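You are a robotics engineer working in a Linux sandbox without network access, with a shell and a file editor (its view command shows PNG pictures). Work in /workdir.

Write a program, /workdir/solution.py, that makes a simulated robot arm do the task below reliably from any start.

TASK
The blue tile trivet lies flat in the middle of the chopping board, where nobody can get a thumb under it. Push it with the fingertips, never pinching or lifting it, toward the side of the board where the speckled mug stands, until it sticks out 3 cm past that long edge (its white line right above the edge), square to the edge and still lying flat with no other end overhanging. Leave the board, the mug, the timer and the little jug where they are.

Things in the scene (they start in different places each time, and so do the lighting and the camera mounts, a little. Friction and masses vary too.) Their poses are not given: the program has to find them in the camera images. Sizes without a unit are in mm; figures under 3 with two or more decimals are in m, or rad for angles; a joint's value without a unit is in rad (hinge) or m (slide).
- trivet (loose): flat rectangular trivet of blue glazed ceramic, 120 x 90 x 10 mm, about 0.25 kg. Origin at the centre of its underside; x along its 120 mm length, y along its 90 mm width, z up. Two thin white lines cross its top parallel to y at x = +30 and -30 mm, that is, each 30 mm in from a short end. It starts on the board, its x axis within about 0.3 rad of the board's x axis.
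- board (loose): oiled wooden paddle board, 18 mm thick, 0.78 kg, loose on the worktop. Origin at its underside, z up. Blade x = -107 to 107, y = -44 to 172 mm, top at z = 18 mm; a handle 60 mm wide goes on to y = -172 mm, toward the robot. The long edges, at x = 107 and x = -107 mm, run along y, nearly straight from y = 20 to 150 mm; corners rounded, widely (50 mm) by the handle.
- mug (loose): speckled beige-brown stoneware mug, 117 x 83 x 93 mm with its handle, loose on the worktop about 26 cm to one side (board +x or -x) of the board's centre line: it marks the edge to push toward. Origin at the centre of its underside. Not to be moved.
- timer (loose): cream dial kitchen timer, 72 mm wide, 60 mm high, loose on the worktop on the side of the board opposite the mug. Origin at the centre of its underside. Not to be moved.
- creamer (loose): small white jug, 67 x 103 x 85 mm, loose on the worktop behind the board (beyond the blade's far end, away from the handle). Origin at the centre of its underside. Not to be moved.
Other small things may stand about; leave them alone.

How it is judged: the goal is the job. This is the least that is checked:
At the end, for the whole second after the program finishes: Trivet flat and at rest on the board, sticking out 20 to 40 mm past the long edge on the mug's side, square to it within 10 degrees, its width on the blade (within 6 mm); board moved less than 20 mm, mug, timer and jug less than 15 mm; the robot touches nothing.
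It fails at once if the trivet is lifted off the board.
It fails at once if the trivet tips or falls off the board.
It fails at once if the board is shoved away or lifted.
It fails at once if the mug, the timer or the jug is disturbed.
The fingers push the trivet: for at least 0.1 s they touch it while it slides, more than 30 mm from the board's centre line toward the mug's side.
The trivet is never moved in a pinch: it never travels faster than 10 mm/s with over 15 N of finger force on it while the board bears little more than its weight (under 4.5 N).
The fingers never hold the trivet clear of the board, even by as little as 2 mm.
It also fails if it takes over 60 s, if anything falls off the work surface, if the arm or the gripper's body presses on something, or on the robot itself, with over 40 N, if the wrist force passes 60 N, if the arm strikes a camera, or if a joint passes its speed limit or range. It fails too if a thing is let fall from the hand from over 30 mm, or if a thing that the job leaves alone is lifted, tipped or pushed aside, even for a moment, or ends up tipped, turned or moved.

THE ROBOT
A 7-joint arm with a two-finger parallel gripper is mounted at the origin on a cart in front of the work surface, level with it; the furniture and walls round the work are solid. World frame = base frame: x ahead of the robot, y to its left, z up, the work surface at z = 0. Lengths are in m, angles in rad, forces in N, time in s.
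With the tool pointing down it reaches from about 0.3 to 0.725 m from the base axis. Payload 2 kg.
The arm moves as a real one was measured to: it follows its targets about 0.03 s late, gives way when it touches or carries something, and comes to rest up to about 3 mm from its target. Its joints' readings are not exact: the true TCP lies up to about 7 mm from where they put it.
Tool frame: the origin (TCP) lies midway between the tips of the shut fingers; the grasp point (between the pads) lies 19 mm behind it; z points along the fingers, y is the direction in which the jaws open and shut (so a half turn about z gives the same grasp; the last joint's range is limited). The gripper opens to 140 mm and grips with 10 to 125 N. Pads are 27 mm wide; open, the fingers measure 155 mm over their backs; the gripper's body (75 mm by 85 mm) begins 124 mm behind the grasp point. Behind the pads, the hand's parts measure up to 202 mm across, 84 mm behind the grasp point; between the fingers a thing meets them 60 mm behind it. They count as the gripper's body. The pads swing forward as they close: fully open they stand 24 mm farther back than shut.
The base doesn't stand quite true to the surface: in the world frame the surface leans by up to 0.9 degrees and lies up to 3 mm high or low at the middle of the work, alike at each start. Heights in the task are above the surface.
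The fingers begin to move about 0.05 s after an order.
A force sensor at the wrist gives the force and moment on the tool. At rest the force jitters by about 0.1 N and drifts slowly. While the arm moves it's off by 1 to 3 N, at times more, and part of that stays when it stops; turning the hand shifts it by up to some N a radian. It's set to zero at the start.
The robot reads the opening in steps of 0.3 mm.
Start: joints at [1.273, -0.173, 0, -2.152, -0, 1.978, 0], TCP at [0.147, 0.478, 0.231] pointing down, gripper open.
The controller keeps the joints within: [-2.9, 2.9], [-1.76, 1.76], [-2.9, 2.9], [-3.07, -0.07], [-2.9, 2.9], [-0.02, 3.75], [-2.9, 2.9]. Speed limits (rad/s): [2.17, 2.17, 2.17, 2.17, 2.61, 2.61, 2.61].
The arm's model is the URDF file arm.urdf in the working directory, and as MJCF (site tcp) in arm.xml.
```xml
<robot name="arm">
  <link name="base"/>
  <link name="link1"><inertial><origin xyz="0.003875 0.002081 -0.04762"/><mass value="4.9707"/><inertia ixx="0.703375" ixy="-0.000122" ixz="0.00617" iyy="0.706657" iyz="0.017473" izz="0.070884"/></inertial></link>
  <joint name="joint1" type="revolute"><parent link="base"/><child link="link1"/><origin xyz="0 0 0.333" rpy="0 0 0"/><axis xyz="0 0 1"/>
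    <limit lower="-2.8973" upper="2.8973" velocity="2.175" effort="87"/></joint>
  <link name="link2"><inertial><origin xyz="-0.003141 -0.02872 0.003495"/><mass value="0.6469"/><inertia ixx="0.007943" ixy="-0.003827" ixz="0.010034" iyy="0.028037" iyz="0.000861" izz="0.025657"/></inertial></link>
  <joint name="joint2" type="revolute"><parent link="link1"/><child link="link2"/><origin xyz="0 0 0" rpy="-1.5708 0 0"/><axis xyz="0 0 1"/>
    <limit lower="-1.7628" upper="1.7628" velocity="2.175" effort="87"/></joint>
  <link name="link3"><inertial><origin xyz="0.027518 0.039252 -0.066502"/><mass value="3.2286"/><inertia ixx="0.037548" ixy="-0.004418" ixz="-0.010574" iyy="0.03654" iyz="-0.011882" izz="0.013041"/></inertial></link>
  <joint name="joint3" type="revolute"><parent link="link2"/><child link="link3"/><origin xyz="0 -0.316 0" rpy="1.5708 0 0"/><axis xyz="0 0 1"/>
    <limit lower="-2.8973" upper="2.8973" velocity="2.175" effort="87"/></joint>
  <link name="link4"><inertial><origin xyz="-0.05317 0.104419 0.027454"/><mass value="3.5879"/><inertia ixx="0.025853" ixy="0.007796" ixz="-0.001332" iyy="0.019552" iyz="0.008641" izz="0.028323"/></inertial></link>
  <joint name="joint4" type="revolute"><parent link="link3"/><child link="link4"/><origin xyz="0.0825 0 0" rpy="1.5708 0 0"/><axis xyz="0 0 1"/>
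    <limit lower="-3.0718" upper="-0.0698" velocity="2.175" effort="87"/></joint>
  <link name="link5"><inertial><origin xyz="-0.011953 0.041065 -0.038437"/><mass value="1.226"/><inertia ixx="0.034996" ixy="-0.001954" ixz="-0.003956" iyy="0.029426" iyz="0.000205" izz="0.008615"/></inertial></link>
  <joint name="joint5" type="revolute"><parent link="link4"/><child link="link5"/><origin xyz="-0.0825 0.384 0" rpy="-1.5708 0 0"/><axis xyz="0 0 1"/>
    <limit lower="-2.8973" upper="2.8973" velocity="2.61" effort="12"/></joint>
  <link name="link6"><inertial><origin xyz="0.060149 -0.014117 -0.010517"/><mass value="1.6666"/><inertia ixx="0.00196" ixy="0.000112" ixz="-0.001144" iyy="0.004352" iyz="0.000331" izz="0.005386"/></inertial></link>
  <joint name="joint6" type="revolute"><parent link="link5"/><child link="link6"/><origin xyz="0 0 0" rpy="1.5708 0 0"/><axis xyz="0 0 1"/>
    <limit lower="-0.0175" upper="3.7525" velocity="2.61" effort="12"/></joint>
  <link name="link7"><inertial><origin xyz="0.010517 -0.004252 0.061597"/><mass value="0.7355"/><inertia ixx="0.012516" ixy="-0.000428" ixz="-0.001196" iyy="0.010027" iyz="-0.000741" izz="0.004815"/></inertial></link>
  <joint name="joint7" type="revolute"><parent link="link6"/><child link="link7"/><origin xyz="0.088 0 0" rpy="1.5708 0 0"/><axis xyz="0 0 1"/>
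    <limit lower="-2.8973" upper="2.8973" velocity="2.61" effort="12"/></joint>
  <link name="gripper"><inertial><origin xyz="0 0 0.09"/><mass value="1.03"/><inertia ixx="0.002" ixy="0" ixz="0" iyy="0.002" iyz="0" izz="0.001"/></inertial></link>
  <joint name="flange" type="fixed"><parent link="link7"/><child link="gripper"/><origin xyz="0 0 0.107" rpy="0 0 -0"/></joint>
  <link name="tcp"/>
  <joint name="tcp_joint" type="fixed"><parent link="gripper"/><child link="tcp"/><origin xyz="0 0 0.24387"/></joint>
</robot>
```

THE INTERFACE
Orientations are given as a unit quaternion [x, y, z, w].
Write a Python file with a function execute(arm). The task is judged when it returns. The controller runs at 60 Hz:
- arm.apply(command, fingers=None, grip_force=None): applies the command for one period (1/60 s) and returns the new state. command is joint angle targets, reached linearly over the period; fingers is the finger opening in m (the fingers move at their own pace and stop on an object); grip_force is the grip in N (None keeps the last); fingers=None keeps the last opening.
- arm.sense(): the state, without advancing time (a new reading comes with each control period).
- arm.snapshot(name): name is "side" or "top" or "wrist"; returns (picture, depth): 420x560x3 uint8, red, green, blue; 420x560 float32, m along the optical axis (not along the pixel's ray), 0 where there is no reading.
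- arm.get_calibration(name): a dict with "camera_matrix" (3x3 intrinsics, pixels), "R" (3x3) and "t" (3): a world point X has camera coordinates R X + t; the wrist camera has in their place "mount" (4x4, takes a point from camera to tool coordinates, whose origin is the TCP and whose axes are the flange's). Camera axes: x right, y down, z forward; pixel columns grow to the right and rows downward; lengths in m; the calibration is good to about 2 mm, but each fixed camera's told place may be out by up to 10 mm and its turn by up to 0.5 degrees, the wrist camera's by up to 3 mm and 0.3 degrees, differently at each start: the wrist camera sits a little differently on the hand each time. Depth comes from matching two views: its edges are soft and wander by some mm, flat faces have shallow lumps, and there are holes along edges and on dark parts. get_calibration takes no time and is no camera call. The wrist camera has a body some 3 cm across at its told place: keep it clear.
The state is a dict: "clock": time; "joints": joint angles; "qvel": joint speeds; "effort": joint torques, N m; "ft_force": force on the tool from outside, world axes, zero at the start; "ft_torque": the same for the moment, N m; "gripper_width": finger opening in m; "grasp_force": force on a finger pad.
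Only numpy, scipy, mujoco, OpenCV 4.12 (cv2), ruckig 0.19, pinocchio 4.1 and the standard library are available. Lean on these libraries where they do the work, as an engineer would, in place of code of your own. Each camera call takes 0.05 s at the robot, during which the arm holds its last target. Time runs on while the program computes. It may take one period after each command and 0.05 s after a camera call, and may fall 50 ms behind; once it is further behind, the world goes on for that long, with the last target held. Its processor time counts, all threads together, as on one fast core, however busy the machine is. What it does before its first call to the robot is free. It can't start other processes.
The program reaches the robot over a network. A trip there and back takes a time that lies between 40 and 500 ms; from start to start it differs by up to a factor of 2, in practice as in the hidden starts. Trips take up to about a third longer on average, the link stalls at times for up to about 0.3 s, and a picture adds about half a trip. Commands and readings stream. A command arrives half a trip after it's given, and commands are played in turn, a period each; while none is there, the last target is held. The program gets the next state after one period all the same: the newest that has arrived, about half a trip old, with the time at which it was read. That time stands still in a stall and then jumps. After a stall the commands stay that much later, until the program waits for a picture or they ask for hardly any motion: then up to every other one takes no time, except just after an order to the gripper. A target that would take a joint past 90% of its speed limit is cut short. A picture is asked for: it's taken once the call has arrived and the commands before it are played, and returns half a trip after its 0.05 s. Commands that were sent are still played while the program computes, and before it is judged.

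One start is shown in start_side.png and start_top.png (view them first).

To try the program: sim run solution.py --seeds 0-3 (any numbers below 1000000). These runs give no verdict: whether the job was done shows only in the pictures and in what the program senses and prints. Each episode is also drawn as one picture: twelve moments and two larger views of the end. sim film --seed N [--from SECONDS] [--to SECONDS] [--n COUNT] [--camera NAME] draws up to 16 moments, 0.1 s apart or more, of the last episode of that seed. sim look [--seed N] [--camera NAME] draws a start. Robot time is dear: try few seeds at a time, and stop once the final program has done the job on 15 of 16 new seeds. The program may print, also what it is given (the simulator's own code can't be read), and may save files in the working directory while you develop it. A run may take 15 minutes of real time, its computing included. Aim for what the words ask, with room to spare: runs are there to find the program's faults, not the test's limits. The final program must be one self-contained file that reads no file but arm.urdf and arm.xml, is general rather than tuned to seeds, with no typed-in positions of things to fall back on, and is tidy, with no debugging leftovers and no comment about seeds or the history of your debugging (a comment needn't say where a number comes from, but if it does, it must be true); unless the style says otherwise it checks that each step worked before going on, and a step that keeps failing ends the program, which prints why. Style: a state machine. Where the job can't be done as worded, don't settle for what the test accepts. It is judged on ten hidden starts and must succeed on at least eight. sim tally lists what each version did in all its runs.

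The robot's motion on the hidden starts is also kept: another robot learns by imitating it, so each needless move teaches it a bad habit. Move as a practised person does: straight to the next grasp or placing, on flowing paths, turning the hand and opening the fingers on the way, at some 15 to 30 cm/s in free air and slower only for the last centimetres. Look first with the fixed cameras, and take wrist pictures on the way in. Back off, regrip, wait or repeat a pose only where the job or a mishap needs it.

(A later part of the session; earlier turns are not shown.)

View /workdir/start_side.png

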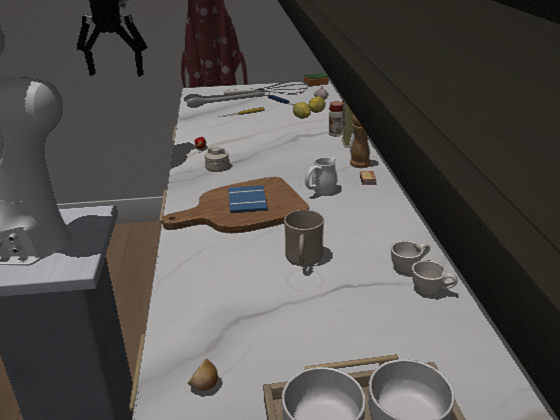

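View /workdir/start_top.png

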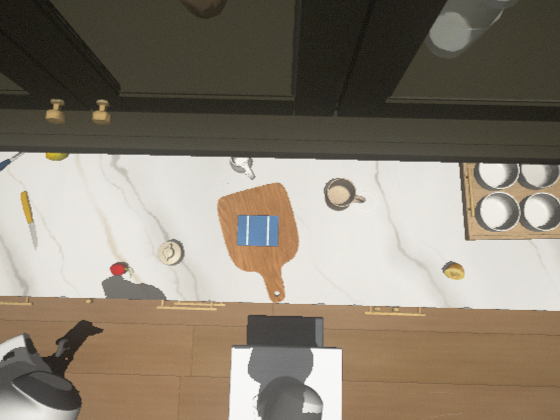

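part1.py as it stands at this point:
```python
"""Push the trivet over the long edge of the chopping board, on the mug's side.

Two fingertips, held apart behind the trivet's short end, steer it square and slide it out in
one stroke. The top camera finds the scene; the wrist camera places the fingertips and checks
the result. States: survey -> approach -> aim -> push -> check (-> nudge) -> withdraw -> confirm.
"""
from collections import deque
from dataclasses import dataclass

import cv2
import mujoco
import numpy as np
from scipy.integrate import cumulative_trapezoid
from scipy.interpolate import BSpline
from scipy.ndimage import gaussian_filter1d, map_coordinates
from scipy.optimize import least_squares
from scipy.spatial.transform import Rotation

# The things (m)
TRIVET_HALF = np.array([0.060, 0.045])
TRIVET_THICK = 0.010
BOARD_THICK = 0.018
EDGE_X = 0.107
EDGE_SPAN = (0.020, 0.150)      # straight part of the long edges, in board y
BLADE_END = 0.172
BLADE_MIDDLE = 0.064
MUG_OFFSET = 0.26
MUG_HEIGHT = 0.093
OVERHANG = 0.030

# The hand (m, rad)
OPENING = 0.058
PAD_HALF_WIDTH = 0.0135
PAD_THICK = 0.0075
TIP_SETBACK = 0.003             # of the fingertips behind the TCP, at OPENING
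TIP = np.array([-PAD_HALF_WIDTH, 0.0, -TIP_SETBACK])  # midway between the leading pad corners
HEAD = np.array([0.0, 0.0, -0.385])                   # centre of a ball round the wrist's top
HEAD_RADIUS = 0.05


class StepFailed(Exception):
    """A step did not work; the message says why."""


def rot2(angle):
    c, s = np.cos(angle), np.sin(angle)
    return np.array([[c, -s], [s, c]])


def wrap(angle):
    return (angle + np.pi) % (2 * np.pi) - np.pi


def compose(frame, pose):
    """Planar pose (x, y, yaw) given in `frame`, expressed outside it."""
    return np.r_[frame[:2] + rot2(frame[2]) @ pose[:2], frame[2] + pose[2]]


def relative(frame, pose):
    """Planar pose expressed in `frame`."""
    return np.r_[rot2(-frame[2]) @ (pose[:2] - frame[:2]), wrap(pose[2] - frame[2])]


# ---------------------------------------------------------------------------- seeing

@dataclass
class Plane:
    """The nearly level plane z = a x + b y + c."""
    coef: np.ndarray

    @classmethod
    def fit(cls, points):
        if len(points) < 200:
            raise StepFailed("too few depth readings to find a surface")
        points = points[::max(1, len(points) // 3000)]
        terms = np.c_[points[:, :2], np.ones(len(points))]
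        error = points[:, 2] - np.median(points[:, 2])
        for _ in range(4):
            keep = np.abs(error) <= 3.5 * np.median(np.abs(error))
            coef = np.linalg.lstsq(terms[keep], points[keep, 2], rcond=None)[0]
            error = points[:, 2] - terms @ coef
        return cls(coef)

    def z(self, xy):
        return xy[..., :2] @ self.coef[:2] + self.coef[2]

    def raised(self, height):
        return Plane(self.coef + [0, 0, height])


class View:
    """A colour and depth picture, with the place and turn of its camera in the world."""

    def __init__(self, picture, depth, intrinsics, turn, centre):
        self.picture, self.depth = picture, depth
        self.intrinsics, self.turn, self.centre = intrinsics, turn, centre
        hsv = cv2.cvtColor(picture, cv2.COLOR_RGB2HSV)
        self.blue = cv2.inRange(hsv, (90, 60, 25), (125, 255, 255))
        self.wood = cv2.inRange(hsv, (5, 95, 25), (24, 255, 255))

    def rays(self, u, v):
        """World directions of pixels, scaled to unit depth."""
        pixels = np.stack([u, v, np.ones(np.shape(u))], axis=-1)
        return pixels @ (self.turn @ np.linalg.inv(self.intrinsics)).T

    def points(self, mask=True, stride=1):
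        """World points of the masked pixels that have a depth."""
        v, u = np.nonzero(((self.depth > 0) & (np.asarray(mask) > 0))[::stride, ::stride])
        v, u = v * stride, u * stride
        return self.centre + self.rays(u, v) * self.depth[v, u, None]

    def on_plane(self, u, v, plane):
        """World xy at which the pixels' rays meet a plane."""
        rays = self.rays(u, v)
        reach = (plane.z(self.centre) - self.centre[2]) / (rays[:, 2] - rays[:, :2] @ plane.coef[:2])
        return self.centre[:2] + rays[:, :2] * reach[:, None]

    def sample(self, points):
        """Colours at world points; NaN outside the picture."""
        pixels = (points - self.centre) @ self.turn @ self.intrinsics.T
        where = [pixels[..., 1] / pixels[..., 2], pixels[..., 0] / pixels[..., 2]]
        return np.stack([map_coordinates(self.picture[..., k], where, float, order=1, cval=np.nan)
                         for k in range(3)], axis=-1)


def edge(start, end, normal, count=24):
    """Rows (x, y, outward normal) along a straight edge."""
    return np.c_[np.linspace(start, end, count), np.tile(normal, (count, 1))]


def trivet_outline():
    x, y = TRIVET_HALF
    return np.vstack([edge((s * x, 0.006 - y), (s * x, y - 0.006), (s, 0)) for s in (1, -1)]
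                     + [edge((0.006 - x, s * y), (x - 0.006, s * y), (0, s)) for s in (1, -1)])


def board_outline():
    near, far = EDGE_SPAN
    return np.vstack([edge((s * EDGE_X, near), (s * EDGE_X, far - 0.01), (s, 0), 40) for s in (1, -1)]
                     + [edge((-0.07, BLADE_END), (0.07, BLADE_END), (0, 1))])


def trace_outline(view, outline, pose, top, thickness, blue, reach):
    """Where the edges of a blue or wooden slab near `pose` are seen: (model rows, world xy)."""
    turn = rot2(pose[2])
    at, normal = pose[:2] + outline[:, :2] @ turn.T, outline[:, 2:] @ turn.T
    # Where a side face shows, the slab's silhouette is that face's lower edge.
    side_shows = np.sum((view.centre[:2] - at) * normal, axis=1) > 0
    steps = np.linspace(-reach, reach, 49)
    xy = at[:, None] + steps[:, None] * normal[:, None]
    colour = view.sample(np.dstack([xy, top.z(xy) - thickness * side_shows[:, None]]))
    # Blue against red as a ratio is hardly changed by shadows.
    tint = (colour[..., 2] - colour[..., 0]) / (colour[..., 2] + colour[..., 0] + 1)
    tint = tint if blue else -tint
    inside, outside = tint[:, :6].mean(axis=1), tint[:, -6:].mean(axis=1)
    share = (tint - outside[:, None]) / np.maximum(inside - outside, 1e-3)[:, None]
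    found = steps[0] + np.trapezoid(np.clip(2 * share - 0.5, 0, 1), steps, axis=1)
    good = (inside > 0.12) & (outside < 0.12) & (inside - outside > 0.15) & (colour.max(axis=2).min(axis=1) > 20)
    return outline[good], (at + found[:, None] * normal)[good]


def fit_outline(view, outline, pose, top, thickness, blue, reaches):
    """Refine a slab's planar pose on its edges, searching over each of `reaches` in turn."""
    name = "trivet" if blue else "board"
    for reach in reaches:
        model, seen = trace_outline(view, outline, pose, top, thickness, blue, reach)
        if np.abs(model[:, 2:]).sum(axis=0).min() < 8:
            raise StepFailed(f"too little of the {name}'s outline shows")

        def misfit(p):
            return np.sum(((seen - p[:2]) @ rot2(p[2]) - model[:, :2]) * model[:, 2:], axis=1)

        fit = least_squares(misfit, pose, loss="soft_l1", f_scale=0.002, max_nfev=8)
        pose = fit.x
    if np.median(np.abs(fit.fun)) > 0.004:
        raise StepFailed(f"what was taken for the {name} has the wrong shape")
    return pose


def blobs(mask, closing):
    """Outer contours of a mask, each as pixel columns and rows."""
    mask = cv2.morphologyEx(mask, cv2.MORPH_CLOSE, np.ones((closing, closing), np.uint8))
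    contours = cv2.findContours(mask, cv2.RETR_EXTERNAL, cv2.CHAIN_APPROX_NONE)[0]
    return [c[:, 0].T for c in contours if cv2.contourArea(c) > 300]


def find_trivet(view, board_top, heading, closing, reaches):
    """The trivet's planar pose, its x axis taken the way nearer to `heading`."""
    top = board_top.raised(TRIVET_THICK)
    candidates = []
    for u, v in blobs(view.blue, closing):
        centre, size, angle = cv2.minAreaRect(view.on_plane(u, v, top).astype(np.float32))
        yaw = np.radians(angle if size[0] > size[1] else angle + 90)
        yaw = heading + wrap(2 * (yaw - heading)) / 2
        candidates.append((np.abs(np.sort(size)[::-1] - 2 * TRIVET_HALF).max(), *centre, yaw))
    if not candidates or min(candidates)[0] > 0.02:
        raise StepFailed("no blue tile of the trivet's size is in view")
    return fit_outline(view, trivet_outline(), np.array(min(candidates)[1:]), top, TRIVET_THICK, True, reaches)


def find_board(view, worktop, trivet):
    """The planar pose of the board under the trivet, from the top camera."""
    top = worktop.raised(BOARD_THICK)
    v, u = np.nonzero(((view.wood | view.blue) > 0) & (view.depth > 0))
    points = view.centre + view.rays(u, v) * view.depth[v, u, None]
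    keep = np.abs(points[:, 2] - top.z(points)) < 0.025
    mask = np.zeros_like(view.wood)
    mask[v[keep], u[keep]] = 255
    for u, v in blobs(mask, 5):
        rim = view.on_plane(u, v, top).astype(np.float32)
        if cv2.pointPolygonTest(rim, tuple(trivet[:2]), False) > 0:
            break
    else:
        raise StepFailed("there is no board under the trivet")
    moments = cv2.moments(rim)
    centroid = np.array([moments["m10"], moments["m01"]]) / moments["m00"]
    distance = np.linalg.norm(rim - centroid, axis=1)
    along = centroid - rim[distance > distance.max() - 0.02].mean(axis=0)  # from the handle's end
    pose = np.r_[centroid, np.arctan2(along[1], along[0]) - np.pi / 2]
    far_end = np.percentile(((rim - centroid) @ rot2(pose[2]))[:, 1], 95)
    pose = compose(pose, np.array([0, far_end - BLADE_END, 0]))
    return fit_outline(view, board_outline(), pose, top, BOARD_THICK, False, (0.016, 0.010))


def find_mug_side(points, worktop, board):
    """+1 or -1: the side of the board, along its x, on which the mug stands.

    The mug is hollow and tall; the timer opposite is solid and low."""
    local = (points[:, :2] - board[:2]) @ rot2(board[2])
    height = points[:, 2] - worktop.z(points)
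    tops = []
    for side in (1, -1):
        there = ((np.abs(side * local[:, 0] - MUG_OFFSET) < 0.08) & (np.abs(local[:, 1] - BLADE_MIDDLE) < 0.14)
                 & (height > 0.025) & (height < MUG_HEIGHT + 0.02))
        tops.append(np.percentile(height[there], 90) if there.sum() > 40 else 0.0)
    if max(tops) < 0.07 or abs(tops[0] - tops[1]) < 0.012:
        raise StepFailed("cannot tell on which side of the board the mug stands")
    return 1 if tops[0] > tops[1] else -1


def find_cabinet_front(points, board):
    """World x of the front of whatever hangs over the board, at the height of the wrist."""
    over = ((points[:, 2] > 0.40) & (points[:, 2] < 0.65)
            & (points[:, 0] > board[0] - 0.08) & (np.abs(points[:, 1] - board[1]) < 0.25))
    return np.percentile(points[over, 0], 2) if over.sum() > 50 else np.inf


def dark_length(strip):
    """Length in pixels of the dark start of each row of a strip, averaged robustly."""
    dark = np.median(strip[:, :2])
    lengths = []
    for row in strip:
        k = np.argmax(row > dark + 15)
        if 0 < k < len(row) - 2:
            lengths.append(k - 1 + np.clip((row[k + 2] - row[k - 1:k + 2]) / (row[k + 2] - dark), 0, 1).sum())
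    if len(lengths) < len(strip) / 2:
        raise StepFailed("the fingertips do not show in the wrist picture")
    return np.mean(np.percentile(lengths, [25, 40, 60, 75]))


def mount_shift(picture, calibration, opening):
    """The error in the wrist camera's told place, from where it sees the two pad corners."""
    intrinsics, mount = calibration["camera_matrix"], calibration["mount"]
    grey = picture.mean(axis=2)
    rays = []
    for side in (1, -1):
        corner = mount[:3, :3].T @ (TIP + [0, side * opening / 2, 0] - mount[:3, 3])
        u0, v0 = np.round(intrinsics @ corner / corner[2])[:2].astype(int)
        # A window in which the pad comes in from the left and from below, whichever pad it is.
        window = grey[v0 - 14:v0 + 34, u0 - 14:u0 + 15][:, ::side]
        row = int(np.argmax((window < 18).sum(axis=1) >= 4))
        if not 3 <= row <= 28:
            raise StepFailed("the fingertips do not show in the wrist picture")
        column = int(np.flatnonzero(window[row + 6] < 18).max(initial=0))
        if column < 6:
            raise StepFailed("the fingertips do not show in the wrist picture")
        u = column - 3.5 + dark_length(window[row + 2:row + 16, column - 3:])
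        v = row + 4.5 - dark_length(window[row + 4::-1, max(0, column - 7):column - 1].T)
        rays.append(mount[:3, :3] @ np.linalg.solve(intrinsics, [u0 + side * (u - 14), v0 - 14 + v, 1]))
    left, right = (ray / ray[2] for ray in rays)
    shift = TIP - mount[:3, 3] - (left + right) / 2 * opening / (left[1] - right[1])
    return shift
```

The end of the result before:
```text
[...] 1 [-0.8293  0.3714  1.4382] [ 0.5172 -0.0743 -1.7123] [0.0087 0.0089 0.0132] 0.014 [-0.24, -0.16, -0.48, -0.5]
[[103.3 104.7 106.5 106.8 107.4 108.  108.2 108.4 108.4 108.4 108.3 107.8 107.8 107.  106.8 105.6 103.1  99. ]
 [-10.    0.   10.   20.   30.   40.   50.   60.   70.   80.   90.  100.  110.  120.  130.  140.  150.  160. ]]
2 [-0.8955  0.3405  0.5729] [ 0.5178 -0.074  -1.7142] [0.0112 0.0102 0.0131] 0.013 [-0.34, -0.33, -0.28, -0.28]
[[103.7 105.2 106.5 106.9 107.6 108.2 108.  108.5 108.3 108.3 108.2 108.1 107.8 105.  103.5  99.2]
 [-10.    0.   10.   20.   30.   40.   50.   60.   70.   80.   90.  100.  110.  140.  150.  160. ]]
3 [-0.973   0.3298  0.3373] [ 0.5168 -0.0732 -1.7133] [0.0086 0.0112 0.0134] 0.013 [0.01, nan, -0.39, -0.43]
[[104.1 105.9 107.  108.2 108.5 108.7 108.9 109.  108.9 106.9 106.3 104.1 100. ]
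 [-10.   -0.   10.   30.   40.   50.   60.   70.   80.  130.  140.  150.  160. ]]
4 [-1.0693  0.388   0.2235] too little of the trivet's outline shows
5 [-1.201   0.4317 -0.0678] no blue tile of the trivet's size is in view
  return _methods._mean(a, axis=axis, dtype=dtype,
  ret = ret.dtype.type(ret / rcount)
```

```bash
cd /workdir; cat > t2.py <<'E'
import part1
from part1 import *
import pickle
np.set_printoptions(suppress=True,linewidth=170,precision=2)
o=pickle.load(open('data/q.pkl','rb'))
for k in range(1,6):
    g=o['pics'][k]['wrist'][0].mean(2);print(o['pics'][k]['s']['gripper_width'],g[236:246,265:274].mean(0),g[236:246,354:363].mean(0))
part1.TIP[2]=-.024
ims=[]
for k in range(12):
    d=pickle.load(open(f'data/p{k}.pkl','rb'))
    try: print(k,mount_shift(d['wrist'][0],d['wrist_cal'],d['s1']['gripper_width'])*1e3,d['s1']['gripper_width'])
    except StepFailed as e: print(k,e)
    ims.append(cv2.resize(np.hstack([d['wrist'][0][220:290,150:215],d['wrist'][0][220:290,420:485]])[...,::-1],None,fx=3,fy=3,interpolation=0))
cv2.imwrite('pics/w.png',np.vstack([np.hstack(ims[i:i+4]) for i in(0,4,8)]))
E
python t2.py
```

View /workdir/pics/w.png

```text
0.055094000000000004 [ 9.23  5.17  6.6   5.47 31.9  66.5  81.57 81.97 81.4 ] [177.2  177.17 176.73 162.6  111.1   43.07   3.07   6.57   3.3 ]
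0.055094000000000004 [ 9.93  9.37  6.9   6.63 37.63 74.33 92.27 92.9  91.03] [91.67 93.   92.6  85.3  55.8  22.33  6.23  7.17  9.27]
0.055094000000000004 [ 9.87  9.67  8.1   9.7  40.57 78.27 93.53 94.6  92.33] [48.9  50.57 51.67 46.43 31.9  10.57  8.57 12.53  8.  ]
0.055094000000000004 [12.9  14.3   4.1  12.07 25.67 47.1  57.53 56.83 54.53] [60.87 59.1  59.77 55.3  37.83 12.83  9.43 12.17 10.7 ]
0.055094000000000004 [ 6.73 13.5   8.8  13.67 20.2  42.5  51.73 51.   50.5 ] [55.57 58.77 56.37 52.1  34.   17.73  6.17  7.8  10.67]
0 [-1.01  0.32  0.67] 0.139854
1 [-1.58  0.3  -0.26] 0.139854
2 [ 0.34 -0.35  1.35] 0.139854
3 the fingertips do not show in the wrist picture
4 the fingertips do not show in the wrist picture
5 [0.27 0.45 2.25] 0.139854
6 [ 2.6   0.44 -0.96] 0.139854
7 [ 0.21 -1.04  0.81] 0.139854
8 [-0.38 -1.09  0.86] 0.139854
9 the fingertips do not show in the wrist picture
10 [-1.06 -2.37 -1.59] 0.139854
11 [-1.73  0.86 -0.92] 0.139854
```

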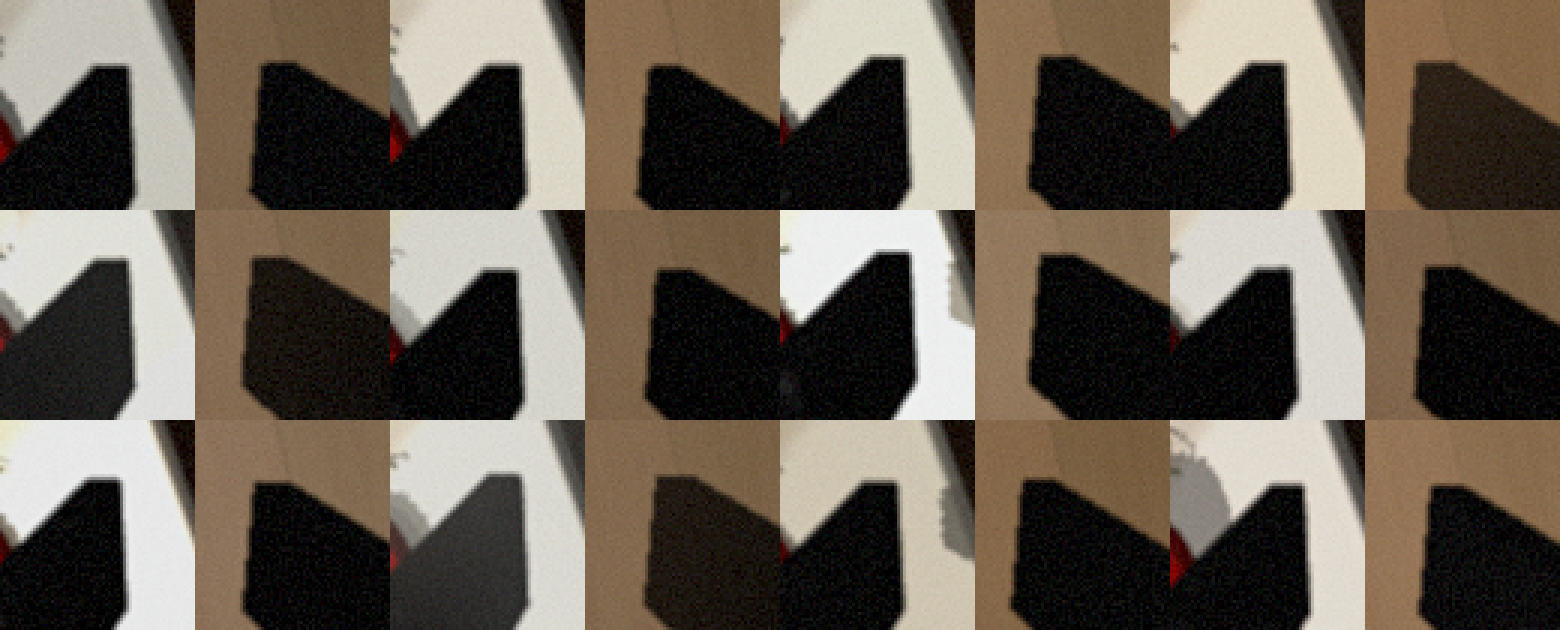

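```bash
cd /workdir; cat > solution.py <<'E'
"""Push the trivet past the long edge of the chopping board, on the mug's side.

Two fingertips, held apart behind the trivet's short end, steer it square and slide it out in
one stroke. The fixed cameras find the scene; the wrist camera places the fingertips and checks
the result.

States: survey -> approach -> aim -> push -> check -> withdraw -> confirm,
with nudge (the stroke fell short) and regroup (a mishap) as detours.
Lengths are in m, angles in rad. A planar pose is (x, y, yaw).
"""
from collections import Counter, deque
from dataclasses import dataclass

import cv2
import mujoco
import numpy as np
import ruckig
from scipy.integrate import cumulative_trapezoid
from scipy.interpolate import BPoly, make_interp_spline
from scipy.ndimage import map_coordinates, uniform_filter1d
from scipy.optimize import least_squares
from scipy.spatial.transform import Rotation

# The things
TRIVET_HALF = np.array([0.060, 0.045])
TRIVET_THICK = 0.010
BOARD_THICK = 0.018
EDGE_X = 0.107                  # the long edges, in the board's frame
EDGE_MIDDLE = 0.070             # board y at which they stand out farthest
EDGE_BOW = 0.6                  # they fall back by EDGE_BOW * (y - EDGE_MIDDLE)**2
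BLADE_Y = (-0.044, 0.172)
MUG_OFFSET = 0.26
MUG_HEIGHT = 0.093
CABINET_UNDERSIDE = 0.46

# The goal
OVERHANG = 0.030
NUDGE_BEYOND = 0.003            # a stroke this much short is finished with a nudge
OVERHANG_TOLERANCE = 0.005
SQUARE_TOLERANCE = np.radians(5)
BOARD_TOLERANCE = 0.008

# The hand, in the tool frame. It pushes toward its -x, with the wrist camera in front.
OPENING = 0.064
OPEN_TIP = np.array([-0.0135, 0.0, -0.024])   # midway between the leading pad corners, fully open
TIP = np.array([-0.0135, 0.0, -0.0036])       # the same at OPENING
HEAD = np.array([0.0, 0.0, -0.385])           # centre of a ball that holds the top of the wrist
HEAD_RADIUS = 0.05

# The motion
PERIOD = 1 / 60
PITCH = np.radians(10)          # the hand leans over the trivet, so that it cannot ride up
TIP_HEIGHT = 0.004              # above the board, while pushing
CONTACT_GAP = 0.001             # the leaning pads touch the trivet this far ahead of their corners
HOVER_HEIGHT = 0.055
CABINET_MARGIN = 0.025
FREE_SPEED, NEAR_SPEED, TOUCH_SPEED, PUSH_SPEED = 0.28, 0.15, 0.035, 0.06
FREE_FORCE, PUSH_FORCE = 15.0, 7.0
MAX_TRIES = 3


class StepFailed(Exception):
    """A step did not work; the message says why."""


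def rot2(angle):
    c, s = np.cos(angle), np.sin(angle)
    return np.array([[c, -s], [s, c]])


def wrap(angle):
    return (angle + np.pi) % (2 * np.pi) - np.pi


def compose(frame, pose):
    """A planar pose given in `frame`, expressed outside it."""
    return np.r_[frame[:2] + rot2(frame[2]) @ pose[:2], frame[2] + pose[2]]


def relative(frame, pose):
    """A planar pose expressed in `frame`."""
    return np.r_[rot2(-frame[2]) @ (pose[:2] - frame[:2]), wrap(pose[2] - frame[2])]


# ---------------------------------------------------------------------------- seeing

@dataclass
class Plane:
    """The nearly level plane z = coef . (x, y, 1)."""
    coef: np.ndarray

    @classmethod
    def fit(cls, points):
        """The plane on which most of the points lie."""
        if len(points) < 200:
            raise StepFailed("too few depth readings to find a surface")
        points = points[::max(1, len(points) // 3000)]
        terms = np.c_[points[:, :2], np.ones(len(points))]
        error = points[:, 2] - np.median(points[:, 2])
        for _ in range(4):
            keep = np.abs(error) <= 3.5 * np.median(np.abs(error))
            coef = np.linalg.lstsq(terms[keep], points[keep, 2], rcond=None)[0]
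            error = points[:, 2] - terms @ coef
        return cls(coef)

    def z(self, points):
        return points[..., :2] @ self.coef[:2] + self.coef[2]

    def height(self, points):
        return points[..., 2] - self.z(points)

    def raised(self, height):
        return Plane(self.coef + [0, 0, height])


class View:
    """A colour and depth picture, with the turn and place of its camera in the world."""

    def __init__(self, snapshot, intrinsics, turn, centre):
        self.picture, self.depth = snapshot
        self.intrinsics, self.turn, self.centre = intrinsics, turn, centre
        hsv = cv2.cvtColor(self.picture, cv2.COLOR_RGB2HSV)
        self.blue = cv2.inRange(hsv, (90, 45, 30), (125, 255, 255))
        self.wood = cv2.inRange(hsv, (5, 80, 30), (24, 255, 255))

    def rays(self, u, v):
        """World directions of pixels, scaled to unit depth."""
        return np.c_[u, v, np.ones(len(u))] @ (self.turn @ np.linalg.inv(self.intrinsics)).T

    def cloud(self, mask=True, stride=1):
        """The masked pixels that have a depth: their world points, columns and rows."""
        v, u = stride * np.array(np.nonzero(np.logical_and(self.depth, mask)[::stride, ::stride]))
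        return self.centre + self.rays(u, v) * self.depth[v, u, None], u, v

    def on_plane(self, u, v, plane):
        """World xy at which the pixels' rays meet a plane."""
        rays = self.rays(u, v)
        reach = plane.height(self.centre) / (rays[:, :2] @ plane.coef[:2] - rays[:, 2])
        return (self.centre[:2] + rays[:, :2] * reach[:, None]).astype(np.float32)

    def colours(self, points):
        """Colours at world points; NaN outside the picture."""
        pixels = (points - self.centre) @ self.turn @ self.intrinsics.T
        where = [pixels[..., 1] / pixels[..., 2], pixels[..., 0] / pixels[..., 2]]
        return np.stack([map_coordinates(self.picture[..., k], where, float, order=1, cval=np.nan)
                         for k in range(3)], axis=-1)


@dataclass
class Slab:
    """A flat thing that is found by its edges."""
    name: str
    thickness: float
    tint: int               # +1 if it is blue, -1 if it is red-brown
    outline: np.ndarray     # rows of (x, y, outward normal) in its own frame


def edge(x, y, normal):
    return np.column_stack(np.broadcast_arrays(x, y, *normal))


def make_slabs():
    x, y = TRIVET_HALF
    ends = [edge(s * x, np.linspace(0.006 - y, y - 0.006, 24), (s, 0)) for s in (1, -1)]
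    sides = [edge(np.linspace(0.006 - x, x - 0.006, 24), s * y, (0, s)) for s in (1, -1)]
    along = np.linspace(-0.075, 0.075, 50)
    edges = [edge(s * (EDGE_X - EDGE_BOW * along**2), EDGE_MIDDLE + along, (s, 0)) for s in (1, -1)]
    far_end = edge(np.linspace(-0.07, 0.07, 20), BLADE_Y[1], (0, 1))
    return (Slab("trivet", TRIVET_THICK, 1, np.vstack(ends + sides)),
            Slab("board", BOARD_THICK, -1, np.vstack(edges + [far_end])))


TRIVET, BOARD = make_slabs()


def trace_outline(view, slab, pose, top, reach):
    """Look for a slab's edges within `reach` of `pose`: the outline rows seen, and where."""
    turn = rot2(pose[2])
    at, normal = pose[:2] + slab.outline[:, :2] @ turn.T, slab.outline[:, 2:] @ turn.T
    # Where a side face shows, the silhouette is that face's lower edge.
    side_shows = np.sum((view.centre[:2] - at) * normal, axis=1) > 0
    steps = np.linspace(-reach, reach, 33)
    xy = at[:, None] + steps[:, None] * normal[:, None]
    colour = view.colours(np.dstack([xy, top.z(xy) - slab.thickness * side_shows[:, None]]))
    # Blue against red, as a ratio, is hardly changed by shadows.
    tint = slab.tint * (colour[..., 2] - colour[..., 0]) / (colour[..., 2] + colour[..., 0] + 1)
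    inside, outside = tint[:, :4].mean(axis=1), tint[:, -4:].mean(axis=1)
    share = (tint - outside[:, None]) / np.maximum(inside - outside, 1e-3)[:, None]
    offset = np.trapezoid(np.clip(2 * share - 0.5, 0, 1), steps, axis=1) - reach
    brightness = colour.max(axis=2).min(axis=1)
    good = (inside - outside > 0.12) & (inside > 0.1) & (np.abs(outside) < 0.15 if slab.tint < 0 else outside < 0.1)
    good &= brightness > 25
    return slab.outline[good], (at + offset[:, None] * normal)[good]


def fit_outline(view, slab, guess, top, reaches):
    """Refine a slab's planar pose on its edges, searching over each of `reaches` in turn."""
    pose = guess
    for reach in reaches:
        model, seen = trace_outline(view, slab, pose, top, reach)
        if np.count_nonzero(model[:, 2]) < 8:
            raise StepFailed(f"too little of the {slab.name}'s outline shows")

        def misfit(p):
            gaps = np.sum(((seen - p[:2]) @ rot2(p[2]) - model[:, :2]) * model[:, 2:], axis=1)
            return np.r_[gaps, 0.1 * (p - guess)]

        fit = least_squares(misfit, pose, loss="soft_l1", f_scale=0.001, max_nfev=8)
        pose = fit.x
    if np.median(np.abs(fit.fun)) > 0.004:
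        raise StepFailed(f"what was taken for the {slab.name} has the wrong shape")
    return pose


def blobs(mask, closing):
    """Outer contours of a mask's larger patches, each as pixel columns and rows."""
    mask = cv2.morphologyEx(cv2.medianBlur(mask, 3), cv2.MORPH_CLOSE, np.ones((closing, closing), np.uint8))
    contours = cv2.findContours(mask, cv2.RETR_EXTERNAL, cv2.CHAIN_APPROX_NONE)[0]
    return [c[:, 0].T for c in contours if cv2.contourArea(c) > 300]


def find_worktop(points):
    in_reach = (points[:, 0] > 0.3) & (points[:, 0] < 0.75) & (np.abs(points[:, 1]) < 0.5)
    return Plane.fit(points[in_reach & (np.abs(points[:, 2]) < 0.035)])


def find_trivet_from_above(view, board_top):
    """The trivet's planar pose, its x axis either way, from a picture that shows it whole."""
    top = board_top.raised(TRIVET_THICK)
    candidates = []
    for u, v in blobs(view.blue, 7):
        centre, size, angle = cv2.minAreaRect(view.on_plane(u, v, top))
        yaw = np.radians(angle if size[0] > size[1] else angle + 90)
        candidates.append((np.abs(np.sort(size)[::-1] - 2 * TRIVET_HALF).max(), *centre, yaw))
    if not candidates or min(candidates)[0] > 0.02:
        raise StepFailed("no blue tile of the trivet's size is in view")
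    return fit_outline(view, TRIVET, np.array(min(candidates)[1:]), top, (0.010, 0.008))


def find_trivet_from_wrist(view, board_top, heading):
    """The trivet's planar pose, its x axis near `heading`; its far end may be out of view."""
    top = board_top.raised(TRIVET_THICK)
    points, u, v = view.cloud(cv2.erode(view.blue, np.ones((3, 3), np.uint8)), 2)
    on_top = np.abs(top.height(points)) < 0.005
    if on_top.sum() < 1000:
        raise StepFailed("the wrist camera sees no trivet lying flat on the board")
    slope = Plane.fit(points[on_top]).coef[:2] - top.coef[:2]
    if np.linalg.norm(slope) > 0.04:
        raise StepFailed("the trivet does not lie flat")
    xy = view.on_plane(u[on_top], v[on_top], top)
    yaw = heading + wrap(4 * (np.radians(cv2.minAreaRect(xy)[2]) - heading)) / 4
    low, high = np.percentile(xy @ rot2(yaw), [1, 99], axis=0)
    centre = rot2(yaw) @ [low[0] + TRIVET_HALF[0], (low[1] + high[1]) / 2]
    return fit_outline(view, TRIVET, np.r_[centre, yaw], top, (0.008, 0.004))


def find_board(view, top, trivet):
    """The planar pose of the board under the trivet, from a picture that shows it whole."""
    points, u, v = view.cloud(view.wood | view.blue)
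    level = np.abs(top.height(points)) < 0.025
    mask = np.zeros_like(view.wood)
    mask[v[level], u[level]] = 255
    rims = [view.on_plane(u, v, top) for u, v in blobs(mask, 5)]
    rim = next((r for r in rims if cv2.pointPolygonTest(r, tuple(trivet[:2]), False) > 0), None)
    if rim is None:
        raise StepFailed("there is no board under the trivet")
    moments = cv2.moments(rim)
    centroid = np.array([moments["m10"], moments["m01"]]) / moments["m00"]
    distance = np.linalg.norm(rim - centroid, axis=1)
    from_handle = centroid - rim[distance > distance.max() - 0.02].mean(axis=0)
    yaw = np.arctan2(from_handle[1], from_handle[0]) - np.pi / 2
    far_end = np.percentile(((rim - centroid) @ rot2(yaw))[:, 1], 95)
    guess = compose(np.r_[centroid, yaw], np.array([0, far_end - BLADE_Y[1], 0]))
    return fit_outline(view, BOARD, guess, top, (0.016, 0.010))


def find_mug_side(points, board):
    """+1 or -1: the side of the board, along its x, with the mug, which is taller than the timer."""
    local = (points[:, :2] - board[:2]) @ rot2(board[2])
    height = find_worktop(points).height(points)
    beside = (np.abs(local[:, 1] - EDGE_MIDDLE) < 0.14) & (height > 0.025) & (height < MUG_HEIGHT + 0.02)
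    tops = []
    for side in (1, -1):
        there = beside & (np.abs(side * local[:, 0] - MUG_OFFSET) < 0.08)
        tops.append(np.percentile(height[there], 90) if there.sum() > 20 else 0.0)
    if max(tops) < 0.7 * MUG_HEIGHT or abs(tops[0] - tops[1]) < 0.012:
        raise StepFailed("cannot tell on which side of the board the mug stands")
    return 1 if tops[0] > tops[1] else -1


def find_cabinet_front(points, board):
    """World x of the front of whatever hangs over the board at the height of the wrist."""
    over = ((np.abs(points[:, 2] - 0.52) < 0.12) & (points[:, 0] > board[0] - 0.08)
            & (np.abs(points[:, 1] - board[1]) < 0.25))
    return np.percentile(points[over, 0], 2) if over.sum() > 50 else np.inf


def correct_mount(picture, calibration, opening):
    """The wrist camera's mount, shifted so that it sees the open fingertips where they are."""
    intrinsics, mount = calibration["camera_matrix"], calibration["mount"].copy()
    to_tool = mount[:3, :3] @ np.linalg.inv(intrinsics)
    grey = cv2.cvtColor(picture, cv2.COLOR_RGB2GRAY)
    ahead, across = [], []
    for side in (1, -1):
        corner = np.linalg.solve(to_tool, OPEN_TIP + [0, side * opening / 2, 0] - mount[:3, 3])
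        u, v = np.round(corner[:2] / corner[2]).astype(int)
        # Mirrored so that either dark pad comes in from the left and from below.
        window = grey[v - 10:v + 30, u - 12:u + 13][:, ::side]
        dark = window <= cv2.threshold(window.copy(), 0, 255, cv2.THRESH_OTSU)[0]
        row = np.argmax(dark.sum(axis=1) >= 4)
        column = np.argmin(dark[min(row + 8, 39)])
        if not (3 <= row <= 18 and 6 <= column <= 21):
            raise StepFailed("the fingertips do not show in the wrist picture")
        inner = column - 4.5 + dark_length(window[row + 3:row + 20, column - 4:column + 4])
        end = row + 3.5 - dark_length(window[row - 3:row + 4, max(0, column - 10):column - 3][::-1].T)
        u = u + side * (inner - 12)
        end_ray, inner_ray = to_tool @ [u, v - 10 + end, 1], to_tool @ [u, v - 10 + row + 11, 1]
        ahead.append(end_ray[0] / end_ray[2])
        across.append(inner_ray[1] / inner_ray[2])
    place = OPEN_TIP - np.array([np.mean(ahead), np.mean(across), 1]) * opening / (across[0] - across[1])
    if np.linalg.norm(place - mount[:3, 3]) > 0.006:
        raise StepFailed("the fingertips are not where the wrist camera should see them")
    mount[:3, 3] = place
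    return mount


def dark_length(strip):
    """Mean length, in pixels, of the dark start of a strip's rows, which end light."""
    profile = strip.mean(axis=0)
    return np.clip((profile[-1] - profile) / max(profile[-1] - profile[:2].mean(), 1), 0, 1).sum()


# ---------------------------------------------------------------------------- moving
# A hand pose is (x, y, z of TIP, yaw, pitch, tilt about world x, tilt about world y).

def hand_turn(pose):
    pose = np.asarray(pose)
    angles = np.stack(np.broadcast_arrays(pose[..., 3], -pose[..., 4], np.pi), axis=-1)
    tilt = np.stack(np.broadcast_arrays(pose[..., 5], pose[..., 6], 0.0), axis=-1)
    return Rotation.from_rotvec(tilt) * Rotation.from_euler("ZYX", angles)


def head_position(pose):
    return pose[..., :3] + hand_turn(pose).apply(HEAD - TIP)


def bezier(*points):
    return BPoly(np.array(points)[:, None], [0, 1])(np.linspace(0, 1, 80))


class Hand:
    """The arm, moved by hand poses along paths."""

    def __init__(self, arm):
        self.model = mujoco.MjModel.from_xml_path("arm.xml")
        self.data = mujoco.MjData(self.model)
        self.arm = arm
        self.joints = np.array(arm.sense()["joints"])
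        tcp, turn = self.forward(self.joints)
        self.pose = np.r_[tcp + turn @ TIP, np.arctan2(turn[1, 0], turn[0, 0]), 0, 0, 0]
        self.trim = np.zeros(3)  # added to the targets, to make up for the arm's sag and friction

    def forward(self, joints):
        self.data.qpos[:] = joints
        mujoco.mj_kinematics(self.model, self.data)
        return self.data.site_xpos[0].copy(), self.data.site_xmat[0].reshape(3, 3).copy()

    def inverse(self, pose):
        """Joint angles for a pose, near the last ones; joint 3 stays put, to keep the elbow up."""
        goal_turn = hand_turn(pose).as_matrix()
        goal = pose[:3] + self.trim - goal_turn @ TIP
        joints, free, jacobian = self.joints.copy(), [0, 1, 3, 4, 5, 6], np.zeros((6, 7))
        for _ in range(2):
            tcp, turn = self.forward(joints)
            mujoco.mj_comPos(self.model, self.data)
            mujoco.mj_jacSite(self.model, self.data, jacobian[:3], jacobian[3:], 0)
            error = np.r_[goal - tcp, Rotation.from_matrix(goal_turn @ turn.T).as_rotvec()]
            joints[free] += np.linalg.solve(jacobian[:, free], error)
        low, high = self.model.jnt_range.T
        if np.abs(joints - self.joints).max() > 0.1 or np.any((joints < low + 0.05) | (joints > high - 0.05)):
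            raise StepFailed("the path leads out of the arm's reach")
        return joints

    def tip(self, state):
        tcp, turn = self.forward(state["joints"])
        return tcp + turn @ TIP

    def retrim(self):
        """At rest: take the gap between target and reading as the trim, without moving."""
        gap = self.pose[:3] - self.tip(self.arm.sense())
        if np.linalg.norm(gap) < 0.005:
            self.trim += gap
            self.pose[:3] -= gap

    def follow(self, path, speeds, max_force, exact=False):
        """Run along a path of poses, at no more than each one's speed, and stop at its end.

        With `exact`, the trim is steered so that the fingertips keep to the path."""
        steps = np.linalg.norm(np.diff(path[:, :4] * [1, 1, 1, 0.08], axis=0), axis=1)
        distance = np.r_[0, np.cumsum(np.maximum(steps, 1e-7))]
        pose_at = make_interp_spline(distance, path, k=1)
        speeds = np.broadcast_to(speeds, distance.shape)
        clock, now, then = ruckig.Ruckig(1, PERIOD), ruckig.InputParameter(1), ruckig.OutputParameter(1)
        now.target_position, now.max_acceleration, now.max_jerk = [distance[-1]], [0.5], [2.5]
        rest_force = np.array(self.arm.sense()["ft_force"])
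        recent = deque([self.pose[:3]], maxlen=40)
        result = ruckig.Result.Working
        while result == ruckig.Result.Working:
            now.max_velocity = [np.interp(now.current_position[0], distance, speeds)]
            result = clock.update(now, then)
            then.pass_to_input(now)
            self.pose = pose_at(then.new_position[0])
            self.joints = self.inverse(self.pose)
            state = self.arm.apply(self.joints, fingers=OPENING)
            force = np.linalg.norm(state["ft_force"] - rest_force)
            if force > max_force:
                raise StepFailed(f"the hand met something, with {force:.0f} N")
            if exact:
                recent.append(self.pose[:3])
                gap = gap_to_track(self.tip(state), np.array(recent))
                self.trim = np.clip(self.trim + 3.0 * PERIOD * gap, -0.005, 0.005)


def gap_to_track(point, track):
    """From a point to the nearest place on a polyline; this does not depend on the link's delay."""
    legs = np.diff(track, axis=0)
    share = np.sum((point - track[:-1]) * legs, axis=1) / np.maximum(np.sum(legs**2, axis=1), 1e-12)
    gaps = track[:-1] + np.clip(share, 0, 1)[:, None] * legs - point
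    return gaps[np.argmin(np.linalg.norm(gaps, axis=1))]


def plan_slide(start, middle):
    """Planar poses through which two fingertips can steer the trivet from `start` to the goal.

    They are in the board's frame, turned so that x points at the mug. The trivet turns square
    over most of the way and drifts toward y = `middle`, but only so much that the line of the
    pushing force stays well between the fingertips."""
    spread, lever, max_drift = 0.06, 0.02, 0.25  # of its friction about its centre; of that line
    x = np.linspace(start[0], EDGE_X + OVERHANG - TRIVET_HALF[0], 80)
    length = x[-1] - x[0]
    share = np.linspace(0, 1, len(x))
    turning = uniform_filter1d((share < 0.85).astype(float), 9)
    turned = cumulative_trapezoid(turning, share, initial=0)
    yaw = start[2] * (1 - turned / turned[-1])
    moment_arm = spread**2 * np.gradient(yaw, x)
    wanted = (middle - start[1] - np.trapezoid(np.tan(yaw), x)) / length
    drift = np.clip(wanted, (-lever - moment_arm) / TRIVET_HALF[0], (lever - moment_arm) / TRIVET_HALF[0])
    drift = np.clip(drift, -max_drift, max_drift) * np.minimum(1, 8 * share)
    y = start[1] + cumulative_trapezoid(np.tan(yaw + drift), x, initial=0)
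    return np.c_[x, y, yaw]


# ---------------------------------------------------------------------------- the job

class Job:
    """The state machine. Each state is a method that returns the next state, or None at the end."""

    def __init__(self, arm):
        self.arm = arm
        self.hand = Hand(arm)
        self.wrist = arm.get_calibration("wrist")
        self.mount = None           # the wrist camera's, corrected
        self.cabinet = None         # world x of the wall cabinet's front
        self.side = None            # of the mug, along the board's x
        self.board_top = None
        self.board = None
        self.board_at_first = None
        self.trivet = None          # its x axis points at the mug's side

    def run(self):
        after_failure = {self.survey: self.survey, self.aim: self.aim, self.push: self.regroup,
                         self.nudge: self.withdraw, self.check: self.withdraw, self.confirm: self.confirm}
        tries = Counter()
        state = self.survey
        while state:
            tries[state] += 1
            try:
                if tries[state] > MAX_TRIES:
                    print(f"Giving up: '{state.__name__}' did not work in {MAX_TRIES} tries.")
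                    return
                state = state()
            except StepFailed as failure:
                print(f"'{state.__name__}' failed: {failure}.")
                state = after_failure.get(state)

    # -- states

    def survey(self):
        """Find the board, the trivet, the mug's side and the cabinet with the fixed cameras."""
        view = self.fixed_view("top")
        points = view.cloud(stride=2)[0]
        self.board_top = find_worktop(points).raised(BOARD_THICK)
        self.trivet = find_trivet_from_above(view, self.board_top)
        self.board = find_board(view, self.board_top, self.trivet)
        self.cabinet = find_cabinet_front(points, self.board)
        self.side = find_mug_side(self.fixed_view("side").cloud(stride=2)[0], self.board)
        heading = self.push_frame()[2]
        self.trivet[2] = heading + wrap(2 * (self.trivet[2] - heading)) / 2
        self.mount = correct_mount(self.arm.snapshot("wrist")[0], self.wrist, self.arm.sense()["gripper_width"])
        self.report("Start")
        return self.approach

    def approach(self):
        """Arch over the things on the worktop to just above and behind the trivet."""
        start, hover = self.hand.pose, self.hover_pose()
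        via = start + 0.65 * (hover - start)
        via[2] = max(start[2] - 0.03, hover[2])
        self.move(bezier(start, via, hover), FREE_SPEED, FREE_FORCE)
        return self.aim

    def aim(self):
        """Measure the board's height and both poses again from close by, relative to the hand."""
        self.look()
        self.hand.retrim()
        if self.board_at_first is None:
            self.board_at_first = self.board
        self.report("Before the push")
        if self.overhang() > OVERHANG - 0.01:
            return self.confirm
        return self.push

    def push(self):
        """Swoop down behind the trivet and slide it out, in one stroke."""
        frame = self.push_frame()
        slide = plan_slide(relative(frame, self.trivet), self.side * EDGE_MIDDLE)
        stroke = np.array([self.behind(compose(frame, pose)) for pose in slide])
        descent = bezier(self.hand.pose, self.behind(self.trivet, 0.016, 0.030), self.behind(self.trivet, 0.018),
                         self.behind(self.trivet, 0.012), stroke[0])[:-1]
        height = self.board_top.height(descent[:, :3])
        speeds = np.r_[np.where(height > 0.04, NEAR_SPEED, TOUCH_SPEED), np.full(len(stroke), PUSH_SPEED)]
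        self.move(np.vstack([descent, stroke]), speeds, PUSH_FORCE, exact=True)
        return self.check

    def check(self):
        """With the fingertips still in place, see how far the trivet has come."""
        self.look()
        self.report("After the push")
        at_fingertips = np.linalg.norm((self.behind(self.trivet) - self.hand.pose)[:2]) < 0.01
        if OVERHANG - self.overhang() > NUDGE_BEYOND and at_fingertips:
            return self.nudge
        return self.withdraw

    def nudge(self):
        """Push on by what is missing."""
        goal = self.hand.pose.copy()
        goal[:2] += rot2(self.push_frame()[2]) @ [OVERHANG - self.overhang(), 0]
        goal[2] = self.board_top.z(goal) + TIP_HEIGHT
        self.move(bezier(self.hand.pose, goal), TOUCH_SPEED, PUSH_FORCE, exact=True)
        return self.check

    def withdraw(self):
        """Leave the trivet backward, so as not to lift its end, and rise."""
        self.back_off(self.clear_of_cabinet(self.shifted(0.015, HOVER_HEIGHT)))
        return self.confirm

    def regroup(self):
        """Back off from whatever the hand met, and go up behind the trivet for a fresh look."""
        self.back_off(self.clear_of_cabinet(self.shifted(0.015, HOVER_HEIGHT)))
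        return self.aim

    def confirm(self):
        """Judge the result with the hand clear; push again if the trivet was left well short."""
        self.look()
        self.report("End")
        _, y, yaw = relative(self.push_frame(), self.trivet)
        if np.linalg.norm(self.board[:2] - self.board_at_first[:2]) > BOARD_TOLERANCE:
            print("Not done: the board has moved.")
        elif self.overhang() < OVERHANG - 0.01:
            return self.push
        elif abs(self.overhang() - OVERHANG) > OVERHANG_TOLERANCE or abs(yaw) > SQUARE_TOLERANCE:
            print("Not done: the trivet is off its mark, with no room left to steer it.")
        elif not BLADE_Y[0] + TRIVET_HALF[1] < self.side * y < BLADE_Y[1] - TRIVET_HALF[1]:
            print("Not done: the trivet also overhangs an end of the blade.")
        else:
            print("Done.")
        return None

    # -- looking

    def fixed_view(self, name):
        camera = self.arm.get_calibration(name)
        return View(self.arm.snapshot(name), camera["camera_matrix"], camera["R"].T, -camera["R"].T @ camera["t"])

    def look(self):
        """Update the board's top and the two poses from a wrist picture."""
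        snapshot = self.arm.snapshot("wrist")
        tcp, turn = self.hand.forward(self.arm.sense()["joints"])
        view = View(snapshot, self.wrist["camera_matrix"], turn @ self.mount[:3, :3], tcp + turn @ self.mount[:3, 3])
        points = view.cloud(cv2.erode(view.wood, np.ones((9, 9), np.uint8)), 3)[0]
        top = Plane.fit(points[np.abs(self.board_top.height(points)) < 0.03])
        trivet = find_trivet_from_wrist(view, top, self.push_frame()[2])
        if self.board_at_first is None:  # the top camera's error is alike for trivet and board
            guess = compose(trivet, relative(self.trivet, self.board))
        else:
            guess = self.board
        self.board = fit_outline(view, BOARD, guess, top, (0.010, 0.005))
        self.board_top, self.trivet = top, trivet

    def push_frame(self):
        """The board's frame, turned so that x points at the mug's side."""
        return self.board + [0, 0, 0 if self.side > 0 else np.pi]

    def overhang(self):
        return relative(self.push_frame(), self.trivet)[0] + TRIVET_HALF[0] - EDGE_X

    def report(self, moment):
        _, y, yaw = relative(self.push_frame(), self.trivet)
        print(f"{moment}: overhang {1000 * self.overhang():.1f} mm, {np.degrees(yaw):.1f} degrees off square, "
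              f"at board y = {1000 * self.side * y:.0f} mm.")

    # -- hand poses and moves

    def behind(self, trivet, gap=0.0, height=TIP_HEIGHT):
        """The hand pose with the fingertips level, `gap` behind the trivet and `height` above the board."""
        x, y, heading = compose(trivet, np.array([-TRIVET_HALF[0] - CONTACT_GAP - gap, 0, 0]))
        slope_x, slope_y, _ = self.board_top.coef
        z = self.board_top.z(np.array([x, y])) + height
        return np.array([x, y, z, wrap(heading + np.pi), PITCH, slope_y, -slope_x])

    def hover_pose(self):
        return self.clear_of_cabinet(self.behind(self.trivet, 0.015, HOVER_HEIGHT))

    def shifted(self, back, height):
        """The present hand pose, drawn `back` and put at `height` above the board."""
        pose = self.hand.pose.copy()
        pose[:2] += rot2(pose[3]) @ [back, 0]
        pose[2] = self.board_top.z(pose) + height
        return pose

    def clear_of_cabinet(self, pose):
        """The pose, leaning toward the robot if the top of the wrist would come near the cabinet."""
        excess = head_position(pose)[0] + HEAD_RADIUS + CABINET_MARGIN - self.cabinet
        return pose - np.r_[np.zeros(6), max(0.0, excess) / np.linalg.norm(HEAD)]

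    def back_off(self, goal):
        height = self.board_top.height(self.hand.pose[:3])
        self.move(bezier(self.hand.pose, self.shifted(0.02, height), goal), NEAR_SPEED, FREE_FORCE)

    def move(self, path, speeds, max_force, exact=False):
        head = head_position(path)
        room = np.hypot(np.maximum(self.cabinet - head[:, 0], 0), np.maximum(CABINET_UNDERSIDE - head[:, 2], 0))
        if room.min() < HEAD_RADIUS:
            raise StepFailed("the wrist would touch the wall cabinet")
        self.hand.follow(path, speeds, max_force, exact)


def execute(arm):
    cv2.setNumThreads(1)
    Job(arm).run()
E
cat > t2.py <<'E'
from solution import *
import pickle
np.set_printoptions(suppress=True,linewidth=170,precision=2)
A=[]
for k in range(12):
    d=pickle.load(open(f'data/p{k}.pkl','rb'))
    A.append((correct_mount(d['wrist'][0],d['wrist_cal'],d['s1']['gripper_width'])-d['wrist_cal']['mount'])[:3,3]*1e3)
print(np.array(A).T,np.mean(A,0))
E
python t2.py
cat > tail.txt <<'E'

import pickle as _pk, os as _os
class _Rec:
    def __init__(s,arm): s.a=arm; s.log=[]; s.pics=[]; s.job=None
    def sense(s): return s.a.sense()
    def get_calibration(s,n): return s.a.get_calibration(n)
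    def apply(s,q,**k):
        st=s.a.apply(q,**k); h=s.job.hand
        s.log.append((q.copy(),st,h.pose.copy(),h.trim.copy(),s.job.board_top.coef.copy())); return st
    def snapshot(s,n):
        b=s.a.sense(); r=s.a.snapshot(n); s.pics.append((n,r,b,s.a.sense(),len(s.log))); return r
def execute(arm):
    cv2.setNumThreads(1)
    r=_Rec(arm); j=Job(r); r.job=j; looks=[]
    old=j.look
    def look():
        old(); looks.append((j.board.copy(),j.trivet.copy(),j.board_top.coef.copy()))
    j.look=look
    try: j.run()
    finally:
        r.snapshot('side'); r.snapshot('top')
        key='%05d'%(int(abs(arm.get_calibration('top')['t'][0])*1e7)%100000)
        print('key',key)
        _pk.dump(dict(log=r.log,pics=r.pics,looks=looks,mount=j.mount,side=j.side,cab=j.cabinet,cal={n:arm.get_calibration(n) for n in('top','side','wrist')}),open(f'data/r{key}.pkl','wb'))
E
cat solution.py tail.txt > dev.py; sim run dev.py --seeds 0,2
```

```text
seed 0: ran (6.39 s)
  peaks (forces smoothed over 0.04 s; joint_speed as a share of its limit): {'wrist_N': 9.59, 'joint_speed': 0.32}
  printed:
    Start: overhang -62.5 mm, 8.0 degrees off square, at board y = 69 mm.
    Before the push: overhang -60.4 mm, 8.0 degrees off square, at board y = 67 mm.
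    'push' failed: the hand met something, with 25 N.
    'regroup' failed: the hand met something, with 20 N.
    key 56656
seed 2: ran (6.12 s)
  peaks (forces smoothed over 0.04 s; joint_speed as a share of its limit): {'wrist_N': 10.63, 'joint_speed': 0.33}
  printed:
    Start: overhang -52.2 mm, -15.1 degrees off square, at board y = 63 mm.
    Before the push: overhang -50.1 mm, -15.1 degrees off square, at board y = 63 mm.
    'push' failed: the hand met something, with 16 N.
    'regroup' failed: the hand met something, with 16 N.
    key 11703
seed 0 drawn, picture: /workdir/pics/film_15_0.png
seed 2 drawn, picture: /workdir/pics/film_15_2.png
2 run
Traceback (most recent call last):
  File "/workdir/t2.py", line 7, in <module>
    A.append((correct_mount(d['wrist'][0],d['wrist_cal'],d['s1']['gripper_width'])-d['wrist_cal']['mount'])[:3,3]*1e3)
              ~~~~~~~~~~~~~^^^^^^^^^^^^^^^^^^^^^^^^^^^^^^^^^^^^^^^^^^^^^^^^^^^^^^^
  File "/workdir/solution.py", line 313, in correct_mount
    raise StepFailed("the fingertips do not show in the wrist picture")
solution.StepFailed: the fingertips do not show in the wrist picture
```

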